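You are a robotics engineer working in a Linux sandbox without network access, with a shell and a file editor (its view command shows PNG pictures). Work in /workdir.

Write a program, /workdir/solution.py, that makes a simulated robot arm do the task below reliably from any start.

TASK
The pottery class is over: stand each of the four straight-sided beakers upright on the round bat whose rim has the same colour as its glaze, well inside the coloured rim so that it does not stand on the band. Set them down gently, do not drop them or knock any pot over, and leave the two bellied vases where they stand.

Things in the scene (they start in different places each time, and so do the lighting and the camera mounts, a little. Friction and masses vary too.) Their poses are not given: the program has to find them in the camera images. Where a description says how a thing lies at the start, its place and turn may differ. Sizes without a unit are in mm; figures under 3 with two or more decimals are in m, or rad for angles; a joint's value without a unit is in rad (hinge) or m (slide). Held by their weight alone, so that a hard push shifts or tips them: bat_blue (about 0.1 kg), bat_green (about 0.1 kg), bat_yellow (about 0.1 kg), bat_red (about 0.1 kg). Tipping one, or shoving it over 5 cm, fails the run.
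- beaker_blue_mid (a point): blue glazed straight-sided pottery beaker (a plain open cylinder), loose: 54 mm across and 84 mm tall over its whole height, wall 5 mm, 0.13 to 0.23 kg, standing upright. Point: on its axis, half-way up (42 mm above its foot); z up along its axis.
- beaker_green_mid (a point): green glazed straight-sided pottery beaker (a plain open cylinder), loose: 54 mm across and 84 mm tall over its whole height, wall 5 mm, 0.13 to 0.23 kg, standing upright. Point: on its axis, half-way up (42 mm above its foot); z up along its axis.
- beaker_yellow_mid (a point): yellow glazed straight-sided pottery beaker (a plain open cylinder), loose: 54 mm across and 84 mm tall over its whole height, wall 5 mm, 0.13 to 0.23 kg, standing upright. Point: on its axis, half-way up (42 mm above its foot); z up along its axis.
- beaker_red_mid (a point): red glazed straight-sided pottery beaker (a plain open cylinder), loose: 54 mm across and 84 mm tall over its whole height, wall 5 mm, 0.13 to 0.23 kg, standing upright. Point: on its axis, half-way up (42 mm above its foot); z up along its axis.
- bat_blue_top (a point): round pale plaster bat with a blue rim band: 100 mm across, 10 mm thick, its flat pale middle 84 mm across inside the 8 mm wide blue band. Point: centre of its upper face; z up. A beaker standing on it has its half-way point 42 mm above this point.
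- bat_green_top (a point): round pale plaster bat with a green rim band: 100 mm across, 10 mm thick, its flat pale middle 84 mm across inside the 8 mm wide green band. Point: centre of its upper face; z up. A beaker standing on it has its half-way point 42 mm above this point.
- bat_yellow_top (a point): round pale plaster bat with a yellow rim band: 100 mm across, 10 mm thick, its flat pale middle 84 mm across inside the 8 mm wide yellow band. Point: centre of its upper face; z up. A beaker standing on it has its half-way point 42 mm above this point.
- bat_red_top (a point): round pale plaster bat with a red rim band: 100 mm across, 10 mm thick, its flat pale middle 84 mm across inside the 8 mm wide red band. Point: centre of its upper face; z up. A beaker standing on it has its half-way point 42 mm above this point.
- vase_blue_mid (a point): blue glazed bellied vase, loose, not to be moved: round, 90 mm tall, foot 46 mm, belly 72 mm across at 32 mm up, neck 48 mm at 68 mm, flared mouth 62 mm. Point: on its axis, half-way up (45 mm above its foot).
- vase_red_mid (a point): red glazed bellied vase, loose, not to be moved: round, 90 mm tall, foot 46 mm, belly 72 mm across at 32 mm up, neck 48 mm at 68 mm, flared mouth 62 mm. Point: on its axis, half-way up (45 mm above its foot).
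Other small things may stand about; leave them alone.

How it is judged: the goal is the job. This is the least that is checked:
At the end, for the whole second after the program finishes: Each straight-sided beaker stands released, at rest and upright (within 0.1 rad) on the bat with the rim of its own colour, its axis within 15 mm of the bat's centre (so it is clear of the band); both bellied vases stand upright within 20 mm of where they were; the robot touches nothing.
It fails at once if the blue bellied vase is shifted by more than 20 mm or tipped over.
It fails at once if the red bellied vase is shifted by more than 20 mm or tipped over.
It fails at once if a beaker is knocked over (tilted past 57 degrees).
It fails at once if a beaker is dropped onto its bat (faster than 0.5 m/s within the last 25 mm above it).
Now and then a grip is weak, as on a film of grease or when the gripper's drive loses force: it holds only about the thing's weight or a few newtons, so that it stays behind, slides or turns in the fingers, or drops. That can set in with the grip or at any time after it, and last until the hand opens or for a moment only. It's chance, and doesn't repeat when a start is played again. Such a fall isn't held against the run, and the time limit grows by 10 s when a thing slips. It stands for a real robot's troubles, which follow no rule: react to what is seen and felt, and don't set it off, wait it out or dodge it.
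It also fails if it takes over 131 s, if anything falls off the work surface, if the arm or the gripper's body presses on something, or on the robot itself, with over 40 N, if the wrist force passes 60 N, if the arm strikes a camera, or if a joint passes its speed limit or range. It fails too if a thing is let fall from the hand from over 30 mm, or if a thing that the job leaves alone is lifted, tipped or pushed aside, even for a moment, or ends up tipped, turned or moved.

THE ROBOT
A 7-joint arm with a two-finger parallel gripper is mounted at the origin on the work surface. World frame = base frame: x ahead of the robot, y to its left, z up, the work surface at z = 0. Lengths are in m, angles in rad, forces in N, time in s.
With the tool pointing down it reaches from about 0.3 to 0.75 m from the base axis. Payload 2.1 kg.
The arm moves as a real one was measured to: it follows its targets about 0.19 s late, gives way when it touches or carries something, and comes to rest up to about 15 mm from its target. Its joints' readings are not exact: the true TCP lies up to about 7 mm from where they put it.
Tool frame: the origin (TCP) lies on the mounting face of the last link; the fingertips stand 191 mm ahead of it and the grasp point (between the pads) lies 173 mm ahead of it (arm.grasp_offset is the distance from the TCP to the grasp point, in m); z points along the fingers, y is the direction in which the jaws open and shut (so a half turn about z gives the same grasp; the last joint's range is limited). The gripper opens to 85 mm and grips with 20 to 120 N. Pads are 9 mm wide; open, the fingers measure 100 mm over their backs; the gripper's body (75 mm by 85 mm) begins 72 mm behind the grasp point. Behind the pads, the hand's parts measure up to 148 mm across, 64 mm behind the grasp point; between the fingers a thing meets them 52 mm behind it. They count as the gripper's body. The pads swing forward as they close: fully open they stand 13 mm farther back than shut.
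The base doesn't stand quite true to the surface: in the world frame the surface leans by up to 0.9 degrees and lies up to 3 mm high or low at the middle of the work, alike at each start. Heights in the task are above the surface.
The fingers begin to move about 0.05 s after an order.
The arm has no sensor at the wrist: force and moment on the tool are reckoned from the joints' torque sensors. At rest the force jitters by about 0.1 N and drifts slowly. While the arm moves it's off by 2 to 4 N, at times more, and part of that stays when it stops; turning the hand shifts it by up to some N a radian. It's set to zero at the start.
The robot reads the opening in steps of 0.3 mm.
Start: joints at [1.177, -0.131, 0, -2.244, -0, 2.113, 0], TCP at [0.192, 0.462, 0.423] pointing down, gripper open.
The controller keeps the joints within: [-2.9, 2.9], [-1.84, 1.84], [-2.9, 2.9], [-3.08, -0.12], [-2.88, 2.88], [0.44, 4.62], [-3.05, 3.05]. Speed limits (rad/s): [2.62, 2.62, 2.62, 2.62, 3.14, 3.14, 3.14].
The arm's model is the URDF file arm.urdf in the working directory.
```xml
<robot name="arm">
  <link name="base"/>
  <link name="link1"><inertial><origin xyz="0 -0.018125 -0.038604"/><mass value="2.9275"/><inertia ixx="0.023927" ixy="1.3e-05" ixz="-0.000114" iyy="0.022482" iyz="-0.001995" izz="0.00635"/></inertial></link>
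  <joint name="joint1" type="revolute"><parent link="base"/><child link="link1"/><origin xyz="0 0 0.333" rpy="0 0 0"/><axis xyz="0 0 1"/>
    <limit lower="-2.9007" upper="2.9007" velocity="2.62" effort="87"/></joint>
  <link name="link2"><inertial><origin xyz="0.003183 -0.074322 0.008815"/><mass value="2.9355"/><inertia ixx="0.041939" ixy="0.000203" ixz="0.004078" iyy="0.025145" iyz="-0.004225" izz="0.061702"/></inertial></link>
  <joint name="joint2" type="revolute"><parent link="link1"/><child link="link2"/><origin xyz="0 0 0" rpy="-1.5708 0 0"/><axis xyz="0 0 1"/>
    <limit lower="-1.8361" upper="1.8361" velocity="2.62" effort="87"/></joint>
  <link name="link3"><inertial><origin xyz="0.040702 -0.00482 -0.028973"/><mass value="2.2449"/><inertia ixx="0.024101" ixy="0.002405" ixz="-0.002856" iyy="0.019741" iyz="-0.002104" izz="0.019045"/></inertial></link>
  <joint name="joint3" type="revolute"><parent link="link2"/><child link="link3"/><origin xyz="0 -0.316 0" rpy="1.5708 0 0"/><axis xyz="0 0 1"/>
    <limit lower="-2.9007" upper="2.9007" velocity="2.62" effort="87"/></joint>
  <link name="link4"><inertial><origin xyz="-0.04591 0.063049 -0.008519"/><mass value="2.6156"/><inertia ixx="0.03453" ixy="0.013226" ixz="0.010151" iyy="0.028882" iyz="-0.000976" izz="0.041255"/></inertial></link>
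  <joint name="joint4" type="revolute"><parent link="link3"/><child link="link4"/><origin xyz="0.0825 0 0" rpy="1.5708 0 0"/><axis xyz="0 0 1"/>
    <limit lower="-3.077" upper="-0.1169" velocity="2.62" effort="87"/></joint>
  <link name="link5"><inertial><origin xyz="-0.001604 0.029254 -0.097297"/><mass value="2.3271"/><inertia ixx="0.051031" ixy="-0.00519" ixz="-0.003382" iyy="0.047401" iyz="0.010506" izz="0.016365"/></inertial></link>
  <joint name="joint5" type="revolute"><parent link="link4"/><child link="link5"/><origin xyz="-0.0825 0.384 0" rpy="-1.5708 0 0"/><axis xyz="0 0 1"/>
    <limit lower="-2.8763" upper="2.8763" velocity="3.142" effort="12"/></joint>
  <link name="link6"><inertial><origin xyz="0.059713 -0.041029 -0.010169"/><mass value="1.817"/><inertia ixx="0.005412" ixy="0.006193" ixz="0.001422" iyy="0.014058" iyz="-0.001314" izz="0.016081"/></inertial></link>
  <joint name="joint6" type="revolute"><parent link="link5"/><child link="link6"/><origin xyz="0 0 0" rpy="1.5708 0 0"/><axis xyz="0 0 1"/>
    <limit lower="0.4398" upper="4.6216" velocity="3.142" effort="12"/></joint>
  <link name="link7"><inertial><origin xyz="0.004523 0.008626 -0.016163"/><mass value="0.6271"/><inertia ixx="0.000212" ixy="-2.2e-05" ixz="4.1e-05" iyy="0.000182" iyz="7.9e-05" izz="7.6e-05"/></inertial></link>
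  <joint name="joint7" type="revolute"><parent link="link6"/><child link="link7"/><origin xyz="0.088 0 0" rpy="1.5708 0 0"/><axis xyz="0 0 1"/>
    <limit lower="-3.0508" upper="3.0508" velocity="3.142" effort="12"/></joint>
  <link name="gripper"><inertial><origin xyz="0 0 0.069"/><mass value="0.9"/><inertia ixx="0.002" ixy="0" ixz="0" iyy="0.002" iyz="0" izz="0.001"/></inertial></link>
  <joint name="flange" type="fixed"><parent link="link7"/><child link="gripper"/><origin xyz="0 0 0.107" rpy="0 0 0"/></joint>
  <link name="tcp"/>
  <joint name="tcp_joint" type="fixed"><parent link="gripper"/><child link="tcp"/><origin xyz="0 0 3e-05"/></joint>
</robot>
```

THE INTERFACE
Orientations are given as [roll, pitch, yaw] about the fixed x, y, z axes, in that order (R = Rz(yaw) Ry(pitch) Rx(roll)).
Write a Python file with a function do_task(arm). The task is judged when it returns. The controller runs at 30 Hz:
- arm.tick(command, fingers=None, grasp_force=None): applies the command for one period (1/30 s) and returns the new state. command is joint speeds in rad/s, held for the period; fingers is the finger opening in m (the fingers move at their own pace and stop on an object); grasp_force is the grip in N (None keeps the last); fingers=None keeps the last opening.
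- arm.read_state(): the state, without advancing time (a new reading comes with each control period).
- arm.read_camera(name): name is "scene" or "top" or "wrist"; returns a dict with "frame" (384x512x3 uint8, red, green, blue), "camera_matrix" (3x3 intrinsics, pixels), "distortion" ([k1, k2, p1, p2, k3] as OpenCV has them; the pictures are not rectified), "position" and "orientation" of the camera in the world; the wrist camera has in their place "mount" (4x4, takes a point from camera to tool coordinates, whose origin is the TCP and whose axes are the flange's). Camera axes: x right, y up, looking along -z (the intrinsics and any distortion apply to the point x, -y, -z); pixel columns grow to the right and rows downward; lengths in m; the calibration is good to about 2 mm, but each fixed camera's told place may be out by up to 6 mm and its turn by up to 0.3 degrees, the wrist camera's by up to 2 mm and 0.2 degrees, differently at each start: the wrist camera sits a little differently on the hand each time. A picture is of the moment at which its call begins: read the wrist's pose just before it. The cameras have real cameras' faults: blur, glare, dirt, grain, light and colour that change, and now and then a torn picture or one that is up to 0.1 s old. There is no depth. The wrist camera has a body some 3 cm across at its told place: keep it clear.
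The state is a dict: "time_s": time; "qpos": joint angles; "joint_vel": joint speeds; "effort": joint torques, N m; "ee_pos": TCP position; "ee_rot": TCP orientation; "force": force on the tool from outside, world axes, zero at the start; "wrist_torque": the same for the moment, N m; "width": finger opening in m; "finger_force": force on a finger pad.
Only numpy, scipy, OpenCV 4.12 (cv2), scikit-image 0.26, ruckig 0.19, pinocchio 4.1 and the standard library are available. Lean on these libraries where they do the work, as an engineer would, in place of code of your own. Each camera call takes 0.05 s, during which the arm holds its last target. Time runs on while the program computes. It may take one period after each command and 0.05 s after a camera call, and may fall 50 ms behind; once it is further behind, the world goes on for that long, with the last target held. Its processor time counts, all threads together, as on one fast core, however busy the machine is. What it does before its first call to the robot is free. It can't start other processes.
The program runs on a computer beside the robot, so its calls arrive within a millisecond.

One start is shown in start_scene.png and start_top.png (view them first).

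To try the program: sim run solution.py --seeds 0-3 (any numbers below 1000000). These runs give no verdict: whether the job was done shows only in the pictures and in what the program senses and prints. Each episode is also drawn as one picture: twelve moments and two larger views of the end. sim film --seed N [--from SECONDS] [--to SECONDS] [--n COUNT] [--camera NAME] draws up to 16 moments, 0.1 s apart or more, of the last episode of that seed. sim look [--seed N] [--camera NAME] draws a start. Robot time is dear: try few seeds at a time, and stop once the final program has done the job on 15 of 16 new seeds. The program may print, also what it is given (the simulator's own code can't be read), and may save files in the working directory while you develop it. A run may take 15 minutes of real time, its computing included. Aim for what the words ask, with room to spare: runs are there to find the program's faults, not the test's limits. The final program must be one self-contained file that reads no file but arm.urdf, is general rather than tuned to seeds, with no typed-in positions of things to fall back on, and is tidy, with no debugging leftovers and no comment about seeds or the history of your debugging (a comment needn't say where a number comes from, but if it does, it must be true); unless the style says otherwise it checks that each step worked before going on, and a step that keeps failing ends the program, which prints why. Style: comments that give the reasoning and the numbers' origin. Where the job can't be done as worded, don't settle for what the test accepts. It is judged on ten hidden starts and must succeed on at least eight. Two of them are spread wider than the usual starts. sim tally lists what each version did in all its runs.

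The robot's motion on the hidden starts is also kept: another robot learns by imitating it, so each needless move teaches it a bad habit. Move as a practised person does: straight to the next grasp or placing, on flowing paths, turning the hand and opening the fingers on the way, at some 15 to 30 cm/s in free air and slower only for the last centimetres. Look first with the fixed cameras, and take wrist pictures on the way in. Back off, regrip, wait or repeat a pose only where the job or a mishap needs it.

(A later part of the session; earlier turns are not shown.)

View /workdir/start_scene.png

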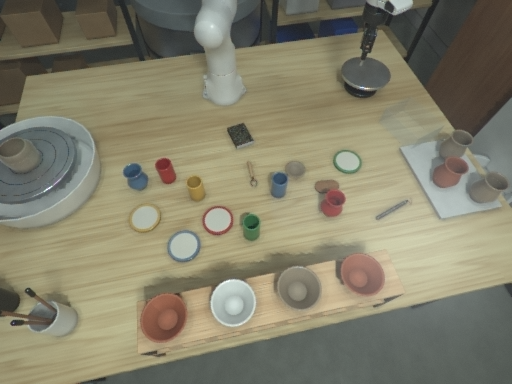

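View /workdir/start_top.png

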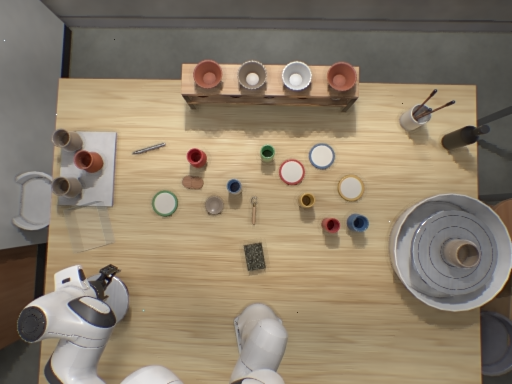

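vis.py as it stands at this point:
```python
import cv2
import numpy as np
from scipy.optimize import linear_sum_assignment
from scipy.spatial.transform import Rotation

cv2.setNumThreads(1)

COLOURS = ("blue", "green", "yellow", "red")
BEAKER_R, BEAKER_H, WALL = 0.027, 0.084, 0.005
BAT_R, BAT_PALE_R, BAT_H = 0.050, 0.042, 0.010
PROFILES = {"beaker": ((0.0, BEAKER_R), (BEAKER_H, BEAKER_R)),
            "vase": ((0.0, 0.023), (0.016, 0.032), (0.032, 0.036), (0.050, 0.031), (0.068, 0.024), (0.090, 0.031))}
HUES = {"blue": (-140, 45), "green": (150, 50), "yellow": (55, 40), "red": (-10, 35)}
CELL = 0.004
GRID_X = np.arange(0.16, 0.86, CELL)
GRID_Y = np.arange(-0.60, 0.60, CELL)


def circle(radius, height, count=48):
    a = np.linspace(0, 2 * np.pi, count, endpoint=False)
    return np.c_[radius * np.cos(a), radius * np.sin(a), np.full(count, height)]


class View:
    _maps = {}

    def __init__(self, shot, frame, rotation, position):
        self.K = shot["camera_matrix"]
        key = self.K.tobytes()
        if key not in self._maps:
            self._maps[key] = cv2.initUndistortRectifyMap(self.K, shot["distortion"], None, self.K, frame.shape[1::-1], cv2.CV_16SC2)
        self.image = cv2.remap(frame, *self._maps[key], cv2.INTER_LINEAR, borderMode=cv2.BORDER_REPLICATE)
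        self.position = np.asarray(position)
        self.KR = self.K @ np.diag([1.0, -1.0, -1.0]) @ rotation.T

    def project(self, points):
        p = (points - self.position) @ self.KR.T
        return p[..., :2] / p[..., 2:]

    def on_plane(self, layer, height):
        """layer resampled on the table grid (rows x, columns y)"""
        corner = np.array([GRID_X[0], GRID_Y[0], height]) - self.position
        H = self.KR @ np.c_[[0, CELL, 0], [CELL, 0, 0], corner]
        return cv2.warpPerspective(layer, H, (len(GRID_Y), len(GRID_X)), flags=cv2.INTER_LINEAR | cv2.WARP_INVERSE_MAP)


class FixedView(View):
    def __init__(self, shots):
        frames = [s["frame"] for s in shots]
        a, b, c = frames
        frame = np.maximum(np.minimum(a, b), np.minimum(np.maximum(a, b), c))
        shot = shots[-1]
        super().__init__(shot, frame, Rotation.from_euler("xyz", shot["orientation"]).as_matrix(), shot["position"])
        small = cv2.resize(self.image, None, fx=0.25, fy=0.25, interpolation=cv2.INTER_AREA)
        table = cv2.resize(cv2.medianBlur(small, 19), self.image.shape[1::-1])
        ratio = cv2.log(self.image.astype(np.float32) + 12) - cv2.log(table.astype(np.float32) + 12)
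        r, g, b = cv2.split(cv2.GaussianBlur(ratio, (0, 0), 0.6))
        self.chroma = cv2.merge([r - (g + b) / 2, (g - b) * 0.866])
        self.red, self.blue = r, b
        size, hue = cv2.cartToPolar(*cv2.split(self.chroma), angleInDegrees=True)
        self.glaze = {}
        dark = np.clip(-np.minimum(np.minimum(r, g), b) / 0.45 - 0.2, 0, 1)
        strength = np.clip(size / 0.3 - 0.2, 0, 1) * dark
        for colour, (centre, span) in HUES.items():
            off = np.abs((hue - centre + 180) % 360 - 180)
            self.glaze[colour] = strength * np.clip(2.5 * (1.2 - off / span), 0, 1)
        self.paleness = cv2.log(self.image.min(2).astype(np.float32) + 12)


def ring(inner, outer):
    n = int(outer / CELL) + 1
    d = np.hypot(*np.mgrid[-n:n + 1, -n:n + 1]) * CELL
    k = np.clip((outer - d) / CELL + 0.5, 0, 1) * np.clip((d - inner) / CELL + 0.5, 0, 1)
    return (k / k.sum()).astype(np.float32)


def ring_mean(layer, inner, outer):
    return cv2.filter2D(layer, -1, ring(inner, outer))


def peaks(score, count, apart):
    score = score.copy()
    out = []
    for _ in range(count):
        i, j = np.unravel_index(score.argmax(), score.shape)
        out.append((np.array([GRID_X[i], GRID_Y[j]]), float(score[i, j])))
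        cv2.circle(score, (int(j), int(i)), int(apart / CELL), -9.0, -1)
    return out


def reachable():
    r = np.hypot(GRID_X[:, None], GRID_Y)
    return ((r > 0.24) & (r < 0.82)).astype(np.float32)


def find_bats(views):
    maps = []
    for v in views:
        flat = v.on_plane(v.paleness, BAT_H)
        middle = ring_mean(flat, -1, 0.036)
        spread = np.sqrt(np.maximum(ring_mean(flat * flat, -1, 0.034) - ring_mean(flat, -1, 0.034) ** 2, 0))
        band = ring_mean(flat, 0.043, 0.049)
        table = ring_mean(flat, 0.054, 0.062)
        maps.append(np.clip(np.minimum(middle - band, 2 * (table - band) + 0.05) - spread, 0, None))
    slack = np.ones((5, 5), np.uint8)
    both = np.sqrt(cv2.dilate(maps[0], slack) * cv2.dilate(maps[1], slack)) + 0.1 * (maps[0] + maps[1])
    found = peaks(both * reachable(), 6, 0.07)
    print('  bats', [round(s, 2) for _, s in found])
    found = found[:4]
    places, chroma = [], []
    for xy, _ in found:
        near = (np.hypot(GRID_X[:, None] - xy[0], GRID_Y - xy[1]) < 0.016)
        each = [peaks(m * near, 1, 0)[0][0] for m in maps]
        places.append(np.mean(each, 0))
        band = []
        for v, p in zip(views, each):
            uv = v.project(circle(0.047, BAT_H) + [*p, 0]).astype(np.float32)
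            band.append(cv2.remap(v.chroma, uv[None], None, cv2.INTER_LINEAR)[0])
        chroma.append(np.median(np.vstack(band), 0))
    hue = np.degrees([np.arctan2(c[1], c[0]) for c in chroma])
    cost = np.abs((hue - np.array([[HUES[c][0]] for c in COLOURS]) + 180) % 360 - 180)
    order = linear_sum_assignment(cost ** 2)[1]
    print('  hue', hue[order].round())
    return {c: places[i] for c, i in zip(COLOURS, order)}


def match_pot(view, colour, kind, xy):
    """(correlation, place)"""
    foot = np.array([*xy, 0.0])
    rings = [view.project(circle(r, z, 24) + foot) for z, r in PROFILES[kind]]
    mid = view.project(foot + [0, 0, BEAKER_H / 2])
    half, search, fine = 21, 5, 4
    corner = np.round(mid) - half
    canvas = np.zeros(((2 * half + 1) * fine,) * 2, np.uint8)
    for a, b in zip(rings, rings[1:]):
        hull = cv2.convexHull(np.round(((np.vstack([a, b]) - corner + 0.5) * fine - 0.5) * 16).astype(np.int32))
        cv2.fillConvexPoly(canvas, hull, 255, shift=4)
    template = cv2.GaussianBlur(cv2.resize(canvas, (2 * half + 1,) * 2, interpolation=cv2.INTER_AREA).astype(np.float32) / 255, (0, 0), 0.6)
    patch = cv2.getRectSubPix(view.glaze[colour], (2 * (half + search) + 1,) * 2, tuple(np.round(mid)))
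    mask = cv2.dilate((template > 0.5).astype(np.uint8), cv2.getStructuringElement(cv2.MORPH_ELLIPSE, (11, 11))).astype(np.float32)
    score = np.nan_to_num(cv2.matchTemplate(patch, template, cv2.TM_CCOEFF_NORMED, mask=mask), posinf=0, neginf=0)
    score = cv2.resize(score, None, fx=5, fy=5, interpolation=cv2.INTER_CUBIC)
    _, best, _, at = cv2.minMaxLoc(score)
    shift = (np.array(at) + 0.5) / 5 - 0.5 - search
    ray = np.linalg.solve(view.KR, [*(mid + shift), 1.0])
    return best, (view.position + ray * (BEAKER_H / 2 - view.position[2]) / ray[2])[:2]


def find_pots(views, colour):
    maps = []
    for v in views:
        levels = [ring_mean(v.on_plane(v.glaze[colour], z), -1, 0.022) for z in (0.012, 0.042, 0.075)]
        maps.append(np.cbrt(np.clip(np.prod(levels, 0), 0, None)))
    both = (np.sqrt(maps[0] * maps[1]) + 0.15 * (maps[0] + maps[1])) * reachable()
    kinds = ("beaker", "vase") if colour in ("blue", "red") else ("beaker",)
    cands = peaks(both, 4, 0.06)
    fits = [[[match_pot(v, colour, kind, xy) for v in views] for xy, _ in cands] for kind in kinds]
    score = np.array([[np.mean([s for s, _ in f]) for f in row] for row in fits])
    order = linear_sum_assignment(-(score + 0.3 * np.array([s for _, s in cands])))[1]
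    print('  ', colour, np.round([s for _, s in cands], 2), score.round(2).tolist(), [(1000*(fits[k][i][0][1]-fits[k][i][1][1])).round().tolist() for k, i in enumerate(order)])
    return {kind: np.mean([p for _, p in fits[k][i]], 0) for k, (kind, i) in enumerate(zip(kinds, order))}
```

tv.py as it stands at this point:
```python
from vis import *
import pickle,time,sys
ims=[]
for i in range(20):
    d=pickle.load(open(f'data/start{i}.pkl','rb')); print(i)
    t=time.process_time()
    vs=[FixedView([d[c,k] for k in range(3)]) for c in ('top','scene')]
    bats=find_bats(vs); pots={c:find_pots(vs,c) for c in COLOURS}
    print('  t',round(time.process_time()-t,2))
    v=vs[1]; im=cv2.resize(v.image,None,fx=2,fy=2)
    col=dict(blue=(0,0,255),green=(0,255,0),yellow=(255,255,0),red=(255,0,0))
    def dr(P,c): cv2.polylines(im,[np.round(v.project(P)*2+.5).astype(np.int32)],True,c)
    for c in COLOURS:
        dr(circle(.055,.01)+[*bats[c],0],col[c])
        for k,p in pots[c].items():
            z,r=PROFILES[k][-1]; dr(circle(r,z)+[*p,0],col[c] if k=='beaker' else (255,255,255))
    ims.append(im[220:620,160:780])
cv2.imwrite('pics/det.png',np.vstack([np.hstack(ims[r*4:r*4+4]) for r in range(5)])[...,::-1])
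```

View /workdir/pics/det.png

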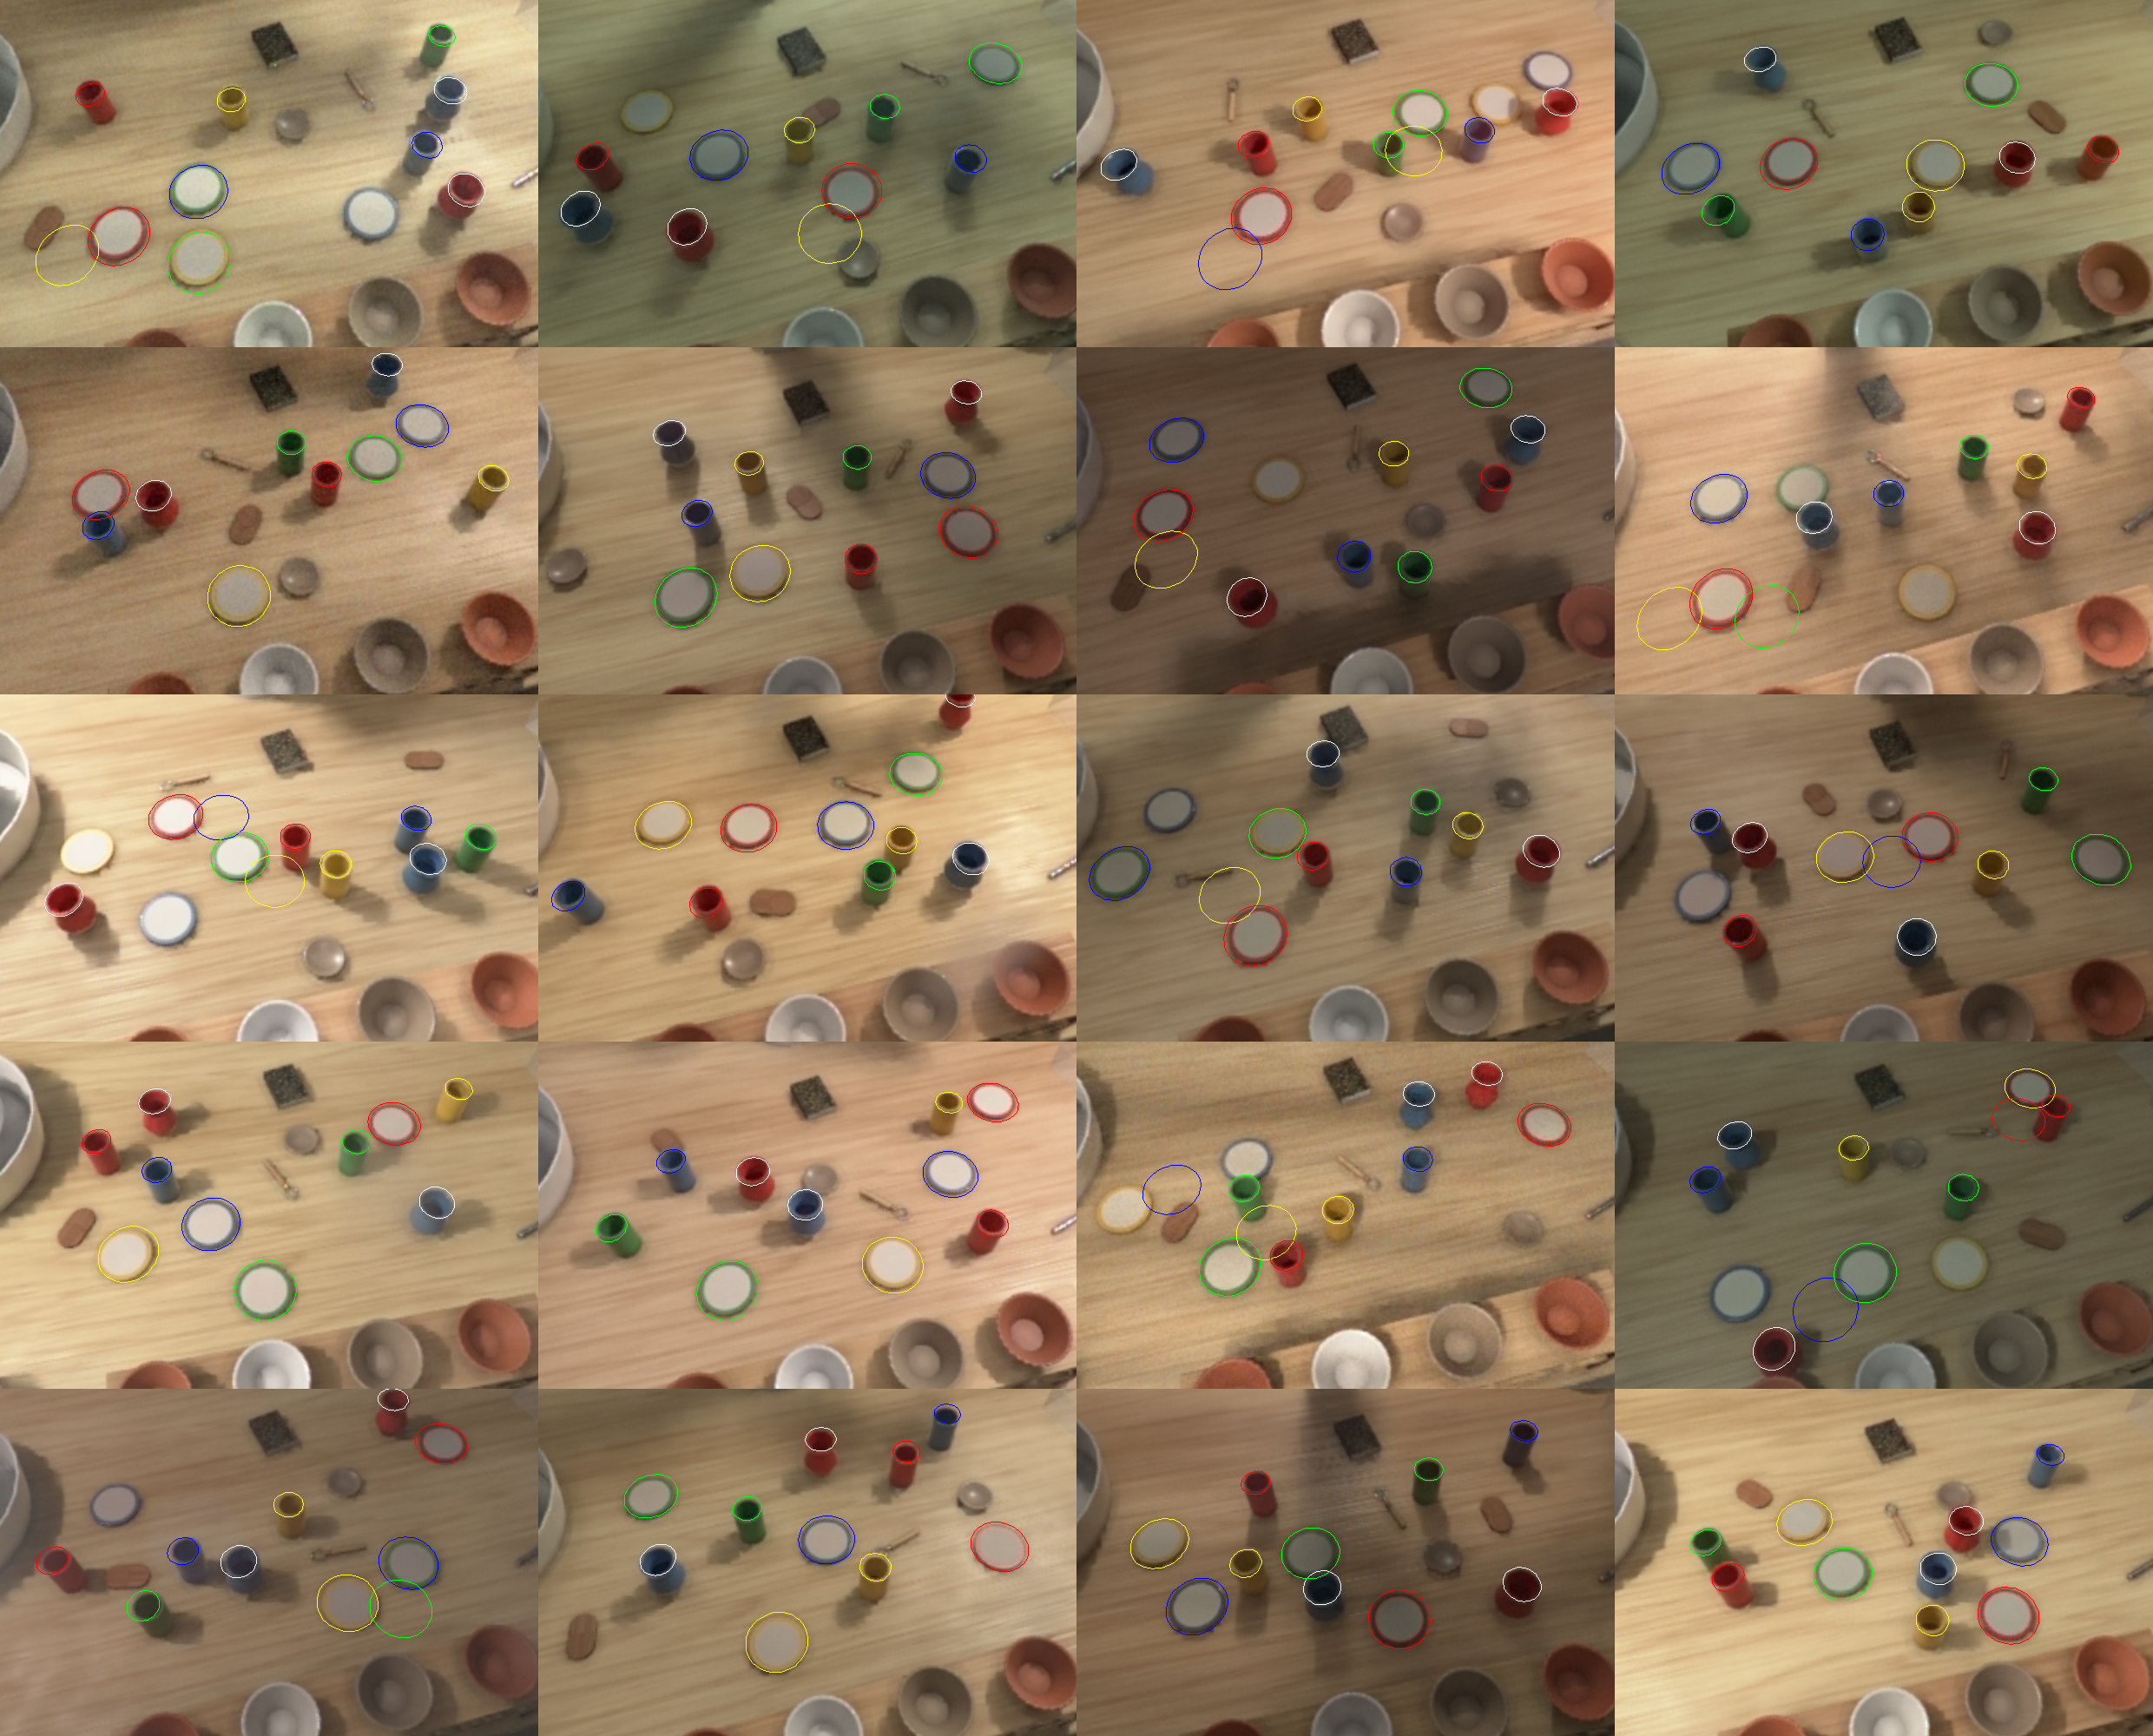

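```bash
cd /workdir; python3 - <<'E'
import re
s=open('vis.py').read()
a=s.index('def find_bats'); b=s.index('    slack =')
s=s[:a]+'''def find_bats(views):
    n = int(BAT_R / CELL) + 1
    dx, dy = np.mgrid[-n:n + 1, -n:n + 1] * CELL
    d = np.hypot(dx, dy) + 1e-9
    edge = np.exp(-0.5 * ((d - BAT_PALE_R) / 0.002) ** 2)
    edge /= edge.sum()
    maps = []
    for v in views:
        flat = v.on_plane(v.paleness, BAT_H)
        gx, gy = cv2.Sobel(flat, -1, 0, 1, scale=1 / 8), cv2.Sobel(flat, -1, 1, 0, scale=1 / 8)
        size = np.hypot(gx, gy) + 0.03
        maps.append(np.clip(-cv2.filter2D(gx / size, -1, edge * dx / d) - cv2.filter2D(gy / size, -1, edge * dy / d), 0, None))
'''+s[b:]
open('vis.py','w').write(s)
s=open('tv.py').read()
s=s.replace("    v=vs[1];","""    for c in COLOURS:
        for k,p in pots[c].items():
            for v in vs:
                P=np.vstack([circle(r,z,12) for r in (.01,.02) for z in (.015,.04,.07)])+[*p,0]
                ch=cv2.remap(v.chroma,v.project(P).astype(np.float32)[None],None,cv2.INTER_LINEAR)[0]
                ST.setdefault(c,[]).append(ch)
    v=vs[1];""").replace("ims=[]","ims=[];ST={}")
s+='''
for c in COLOURS:
    h=np.sort([np.degrees(np.arctan2(*np.median(x,0)[::-1])) for x in ST[c]]); h=np.sort((h-HUES[c][0]+180)%360-180+HUES[c][0]); print('H',c,h.round()[[0,1,2,3,len(h)//2,-4,-3,-2,-1]], np.sort([np.hypot(*np.median(x,0)) for x in ST[c]])[:5].round(2))
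'''
open('tv.py','w').write(s)
E
python3 tv.py | grep -E "bats|hue|^H"
```

```text
  bats [1.03, 1.02, 0.99, 0.94, 0.46, 0.41]
  hue [-141.  168.   60.  -20.]
  bats [1.01, 0.97, 0.95, 0.93, 0.48, 0.46]
  hue [-139.  179.   62.  -22.]
  bats [1.07, 1.05, 1.03, 0.99, 0.51, 0.5]
  hue [-129.  165.   43.  -20.]
  bats [1.04, 1.03, 1.03, 0.96, 0.48, 0.47]
  hue [-143.  167.   43.  -18.]
  bats [1.05, 1.03, 0.98, 0.97, 0.44, 0.4]
  hue [-140.  170.   70.  -25.]
  bats [1.02, 1.02, 1.0, 0.98, 0.48, 0.48]
  hue [-136.  171.   40.  -20.]
  bats [1.07, 1.05, 1.03, 1.0, 0.52, 0.5]
  hue [-144.  169.   64.  -19.]
  bats [1.05, 0.99, 0.97, 0.96, 0.41, 0.41]
  hue [-144.  169.   55.  -17.]
  bats [1.06, 1.05, 1.0, 0.92, 0.43, 0.43]
  hue [-141.  170.   68.  -23.]
  bats [1.02, 1.0, 1.0, 0.96, 0.45, 0.44]
  hue [-136.  167.   47.  -16.]
  bats [1.05, 1.04, 0.99, 0.93, 0.49, 0.43]
  hue [-138.  159.   64.  -17.]
  bats [1.01, 1.0, 0.89, 0.85, 0.45, 0.44]
  hue [-138.  172.   59.  -11.]
  bats [1.05, 1.05, 1.02, 1.0, 0.47, 0.45]
  hue [-139.  170.   52.  -26.]
  bats [1.04, 1.02, 1.02, 0.97, 0.42, 0.41]
  hue [-142.  169.   61.  -40.]
  bats [1.07, 1.03, 1.03, 1.01, 0.46, 0.45]
  hue [-144.  168.   53.  -14.]
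  bats [1.08, 1.05, 1.02, 0.61, 0.44, 0.42]
  hue [-142.  172.   66.  -20.]
  bats [1.01, 0.97, 0.94, 0.83, 0.48, 0.43]
  hue [-136.  173.   52.  -22.]
  bats [0.97, 0.96, 0.95, 0.85, 0.41, 0.38]
  hue [-140. -179.   50.  -20.]
  bats [1.06, 1.02, 1.02, 0.98, 0.47, 0.46]
  hue [-137.  172.   62.  -14.]
  bats [1.03, 1.0, 0.95, 0.92, 0.49, 0.45]
  hue [-140.  162.   45.  -18.]
H blue [-150. -149. -148. -148. -143. -101.  -83.  -69.  -48.] [0.19 0.23 0.25 0.26 0.26]
H green [ 34. 113. 125. 131. 157. 174. 175. 175. 181.] [0.13 0.14 0.14 0.17 0.2 ]
H yellow [27. 36. 39. 39. 47. 53. 55. 56. 62.] [0.06 0.19 0.25 0.26 0.27]
H red [-38. -37. -34. -32. -12.  -2.  -2.   4.  13.] [0.22 0.25 0.29 0.31 0.34]
```

```bash
cd /workdir; python3 - <<'E'
s=open('vis.py').read()
s=s.replace('''HUES = {"blue": (-140, 45), "green": (150, 50), "yellow": (55, 40), "red": (-10, 35)}''','''HUES = {"blue": (-122, 52), "green": (145, 45), "yellow": (53, 25), "red": (-15, 27)}''')
s=s.replace("np.clip(2.5 * (1.2 - off / span), 0, 1)","np.clip(1 - (off - span) / 15, 0, 1)")
s=s.replace("self.red, self.blue = r, b","self.not_wood = np.clip((b - r) / 0.15, 0, 1)")
s=s.replace("maps.append(np.clip(-cv2.filter2D(gx / size, -1, edge * dx / d) - cv2.filter2D(gy / size, -1, edge * dy / d), 0, None))","""inward = -cv2.filter2D(gx / size, -1, edge * dx / d) - cv2.filter2D(gy / size, -1, edge * dy / d)
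        maps.append(np.clip(inward, 0, None) * (0.4 + 0.6 * ring_mean(v.on_plane(v.not_wood, BAT_H), -1, 0.036)))""")
open('vis.py','w').write(s)
E
python3 tv.py | grep -E "bats|green|blue" | cut -c1-110
cp vis.py exp1.py; sed -i '/print(/d' exp1.py; cat >> exp1.py <<'E'
import pinocchio as pin, pickle, time
M=pin.buildModelFromUrdf('arm.urdf'); D=M.createData(); F=M.getFrameId('tcp')
def ik(q,p,yaw):
    R=Rotation.from_euler('xyz',[np.pi,0,yaw]).as_matrix(); q=q.copy(); fr=[0,1,3,4,5,6]
    for _ in range(4):
        J=pin.computeFrameJacobian(M,D,q,F,pin.LOCAL_WORLD_ALIGNED); pin.framesForwardKinematics(M,D,q); T=D.oMf[F]
        q[fr]+=np.linalg.solve(J[:,fr],np.r_[p-T.translation,pin.log3(R@T.rotation.T)])
    return q
def do_task(arm):
    vs=[FixedView([arm.read_camera(c) for k in range(3)]) for c in ('top','scene')]
    bats=find_bats(vs); pots={c:find_pots(vs,c) for c in COLOURS}
    st=arm.read_state(); q=st['qpos'].copy(); x=np.r_[st['ee_pos'],st['ee_rot'][2]]; log=[]; shots=[]
    def go(g,v=.2):
        nonlocal q,x,st
        n=int(max(np.linalg.norm((g-x)*[1,1,1,.15])/v*1.5,.5)*30); x0=x
        for i in range(1,n+1):
            s=i/n; x=x0+(g-x0)*(3*s*s-2*s**3); qn=ik(q,x[:3],x[3]); st=arm.tick((qn-q)*30); q=qn; log.append((q,x,st))
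    def wait(n):
        nonlocal st
        for i in range(n): st=arm.tick(np.zeros(7)); log.append((q,x,st))
    def shot(tag):
        s=arm.read_state(); shots.append((tag,s,arm.read_camera('wrist')))
    for c in COLOURS:
        p=pots[c]['beaker']; yaw=np.arctan2(p[1],p[0])
        go(np.r_[p,.191+.17,yaw]); shot((c,'beaker')); go(np.r_[p,.191+.115,yaw],.1); wait(20); shot((c,'beaker'))
        go(np.r_[p,.191+.14,yaw],.1)
        p=bats[c]; go(np.r_[p,.191+.14,yaw]); wait(15); shot((c,'bat'))
    pickle.dump((log,shots,bats,pots),open('data/e1_%d.pkl'%time.time_ns(),'wb'))
E
sim run exp1.py --seeds 2; ls data/e1*
```

```text
  bats [1.02, 1.02, 0.99, 0.94, 0.24, 0.24]
   blue [0.82 0.68 0.26 0.21] [[0.78, 0.89, 0.58, 0.26], [0.65, 0.82, 0.59, 0.23]] [[21.0, 1.0], [14.0, -3.0]]
   green [0.5  0.18 0.11 0.11] [[0.74, 0.23, 0.17, 0.19]] [[13.0, 3.0]]
  bats [1.01, 0.97, 0.95, 0.93, 0.24, 0.24]
   blue [1.29 1.11 0.36 0.24] [[0.96, 0.82, 0.76, 0.4], [0.93, 0.69, 0.77, 0.34]] [[-1.0, 11.0], [-5.0, 6.0]]
   green [1.08 0.12 0.11 0.01] [[0.88, 0.26, 0.18, 0.15]] [[-6.0, 10.0]]
  bats [1.07, 1.05, 1.03, 0.99, 0.32, 0.28]
   blue [1.3  0.75 0.27 0.19] [[0.95, 0.72, 0.5, 0.25], [0.97, 0.6, 0.46, 0.24]] [[4.0, -1.0], [1.0, -8.0]]
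   green [0.24 0.08 0.07 0.03] [[0.59, 0.18, 0.2, 0.12]] [[3.0, -3.0]]
  bats [1.04, 1.03, 1.02, 0.96, 0.3, 0.29]
   blue [1.29 1.07 0.28 0.25] [[0.95, 0.88, 0.54, 0.58], [0.96, 0.74, 0.48, 0.62]] [[14.0, -8.0], [10.0, -7.0]
   green [1.17 0.18 0.12 0.06] [[0.93, 0.27, 0.21, 0.16]] [[10.0, -9.0]]
  bats [1.05, 1.03, 0.98, 0.97, 0.26, 0.24]
   blue [1.23 1.19 0.35 0.32] [[0.94, 0.96, 0.52, 0.38], [0.8, 0.92, 0.62, 0.4]] [[3.0, 0.0], [5.0, 4.0]]
   green [0.88 0.13 0.12 0.07] [[0.88, 0.23, 0.25, 0.46]] [[3.0, 1.0]]
  bats [1.02, 1.02, 1.0, 0.98, 0.34, 0.24]
   blue [0.74 0.73 0.27 0.23] [[0.79, 0.71, 0.59, 0.24], [0.75, 0.59, 0.54, 0.2]] [[9.0, 0.0], [7.0, 1.0]]
   green [1.12 0.1  0.08 0.05] [[0.91, 0.24, 0.19, 0.18]] [[5.0, 0.0]]
  bats [1.07, 1.05, 1.03, 1.0, 0.42, 0.35]
   blue [1.3  1.03 0.31 0.3 ] [[0.96, 0.8, 0.57, 0.22], [0.96, 0.65, 0.63, 0.2]] [[10.0, -3.0], [1.0, -4.0]]
   green [0.93 0.19 0.17 0.14] [[0.75, 0.61, 0.24, 0.21]] [[6.0, -4.0]]
  bats [1.05, 0.99, 0.97, 0.96, 0.33, 0.26]
   blue [1.27 1.14 0.49 0.22] [[0.95, 0.88, 0.7, 0.61], [0.94, 0.71, 0.75, 0.56]] [[1.0, -5.0], [1.0, -4.0]]
   green [1.16 0.12 0.11 0.05] [[0.88, 0.29, 0.25, 0.18]] [[-0.0, -3.0]]
  bats [1.06, 1.05, 1.0, 0.92, 0.36, 0.23]
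   blue [1.3  1.27 0.25 0.21] [[0.89, 0.85, 0.25, 0.59], [0.92, 0.7, 0.21, 0.6]] [[-4.0, 5.0], [-4.0, 1.0]]
   green [1.23 0.18 0.11 0.04] [[0.92, 0.24, 0.18, 0.14]] [[-5.0, 3.0]]
  bats [1.02, 1.0, 1.0, 0.96, 0.24, 0.2]
   blue [1.22 1.14 0.3  0.29] [[0.98, 0.91, 0.39, 0.48], [0.9, 0.76, 0.39, 0.47]] [[14.0, -3.0], [12.0, -1.0]]
   green [1.   0.11 0.07 0.02] [[0.86, 0.26, 0.22, 0.24]] [[16.0, -3.0]]
  bats [1.05, 1.04, 0.99, 0.92, 0.23, 0.22]
   blue [1.29 1.11 0.34 0.23] [[0.92, 0.85, 0.44, 0.24], [0.91, 0.69, 0.45, 0.22]] [[7.0, -8.0], [3.0, -9.0]]
   green [1.13 0.21 0.17 0.06] [[0.88, 0.25, 0.26, 0.17]] [[0.0, -3.0]]
  bats [1.0, 0.93, 0.83, 0.76, 0.34, 0.26]
   blue [1.25 0.97 0.13 0.1 ] [[0.96, 0.73, 0.41, 0.18], [0.91, 0.61, 0.48, 0.18]] [[3.0, 1.0], [2.0, 2.0]]
   green [1.   0.08 0.07 0.02] [[0.82, 0.23, 0.2, 0.22]] [[-2.0, 6.0]]
  bats [1.05, 1.05, 1.02, 1.0, 0.24, 0.24]
   blue [1.28 1.22 0.38 0.31] [[0.95, 0.87, 0.73, 0.26], [0.94, 0.72, 0.71, 0.22]] [[0.0, 0.0], [-4.0, 4.0]]
   green [1.08 0.18 0.1  0.1 ] [[0.9, 0.25, 0.18, 0.13]] [[-4.0, 7.0]]
  bats [1.04, 1.02, 1.02, 0.97, 0.27, 0.26]
   blue [1.3  1.21 0.3  0.3 ] [[0.93, 0.93, 0.57, 0.38], [0.97, 0.79, 0.62, 0.38]] [[11.0, -2.0], [9.0, -1.0]]
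   green [1.2  0.18 0.16 0.14] [[0.93, 0.2, 0.19, 0.18]] [[11.0, -3.0]]
  bats [1.06, 1.03, 1.03, 1.01, 0.42, 0.26]
   blue [1.3  1.27 0.24 0.17] [[0.94, 0.93, 0.34, 0.46], [0.96, 0.77, 0.28, 0.49]] [[1.0, 1.0], [-2.0, 1.0]]
   green [1.11 0.13 0.09 0.07] [[0.88, 0.2, 0.18, 0.16]] [[3.0, -4.0]]
  bats [1.08, 1.05, 1.01, 0.61, 0.34, 0.25]
   blue [1.3  1.21 0.4  0.24] [[0.94, 0.87, 0.69, 0.47], [0.97, 0.73, 0.73, 0.47]] [[3.0, -3.0], [3.0, -1.0]]
   green [1.24 0.14 0.11 0.08] [[0.92, 0.21, 0.16, 0.52]] [[1.0, 3.0]]
  bats [1.01, 0.97, 0.93, 0.83, 0.28, 0.23]
   blue [1.28 1.13 0.36 0.3 ] [[0.93, 0.89, 0.71, 0.4], [0.94, 0.74, 0.65, 0.38]] [[-5.0, -16.0], [-7.0, -9.0]
   green [0.47 0.13 0.12 0.06] [[0.75, 0.2, 0.23, 0.14]] [[1.0, -13.0]]
  bats [0.96, 0.96, 0.95, 0.8, 0.22, 0.2]
   blue [1.3  1.13 0.27 0.22] [[0.94, 0.83, 0.25, 0.21], [0.96, 0.71, 0.22, 0.18]] [[-9.0, 10.0], [-7.0, 5.0]]
   green [1.24 0.08 0.05 0.01] [[0.92, 0.21, 0.18, 0.18]] [[-7.0, 1.0]]
  bats [1.06, 1.02, 1.02, 0.98, 0.33, 0.28]
   blue [1.29 1.02 0.38 0.34] [[0.97, 0.77, 0.59, 0.53], [0.92, 0.65, 0.53, 0.51]] [[-3.0, 1.0], [4.0, -0.0]]
   green [0.81 0.15 0.1  0.04] [[0.81, 0.26, 0.2, 0.17]] [[-1.0, 1.0]]
  bats [1.02, 1.0, 0.95, 0.92, 0.28, 0.21]
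   blue [1.28 1.2  0.48 0.28] [[0.96, 0.93, 0.43, 0.23], [0.93, 0.79, 0.36, 0.2]] [[9.0, 6.0], [11.0, 3.0]]
   green [0.51 0.16 0.14 0.12] [[0.7, 0.23, 0.2, 0.19]] [[17.0, 4.0]]
H blue [-150. -149. -148. -148. -143.  -99.  -82.  -69.  -48.] [0.19 0.23 0.25 0.26 0.26]
H green [ 34. 113. 125. 131. 157. 174. 175. 175. 181.] [0.14 0.14 0.14 0.16 0.2 ]
seed 2: ran (36.73 s, 0.16 s of it while the program computed)
  peaks (forces smoothed over 0.04 s; joint_speed as a share of its limit): {'wrist_N': 0.95, 'joint_speed': 0.27}
seed 2 drawn, picture: /workdir/pics/film_21_2.png
1 run
data/e1_1799215853024665792.pkl
```

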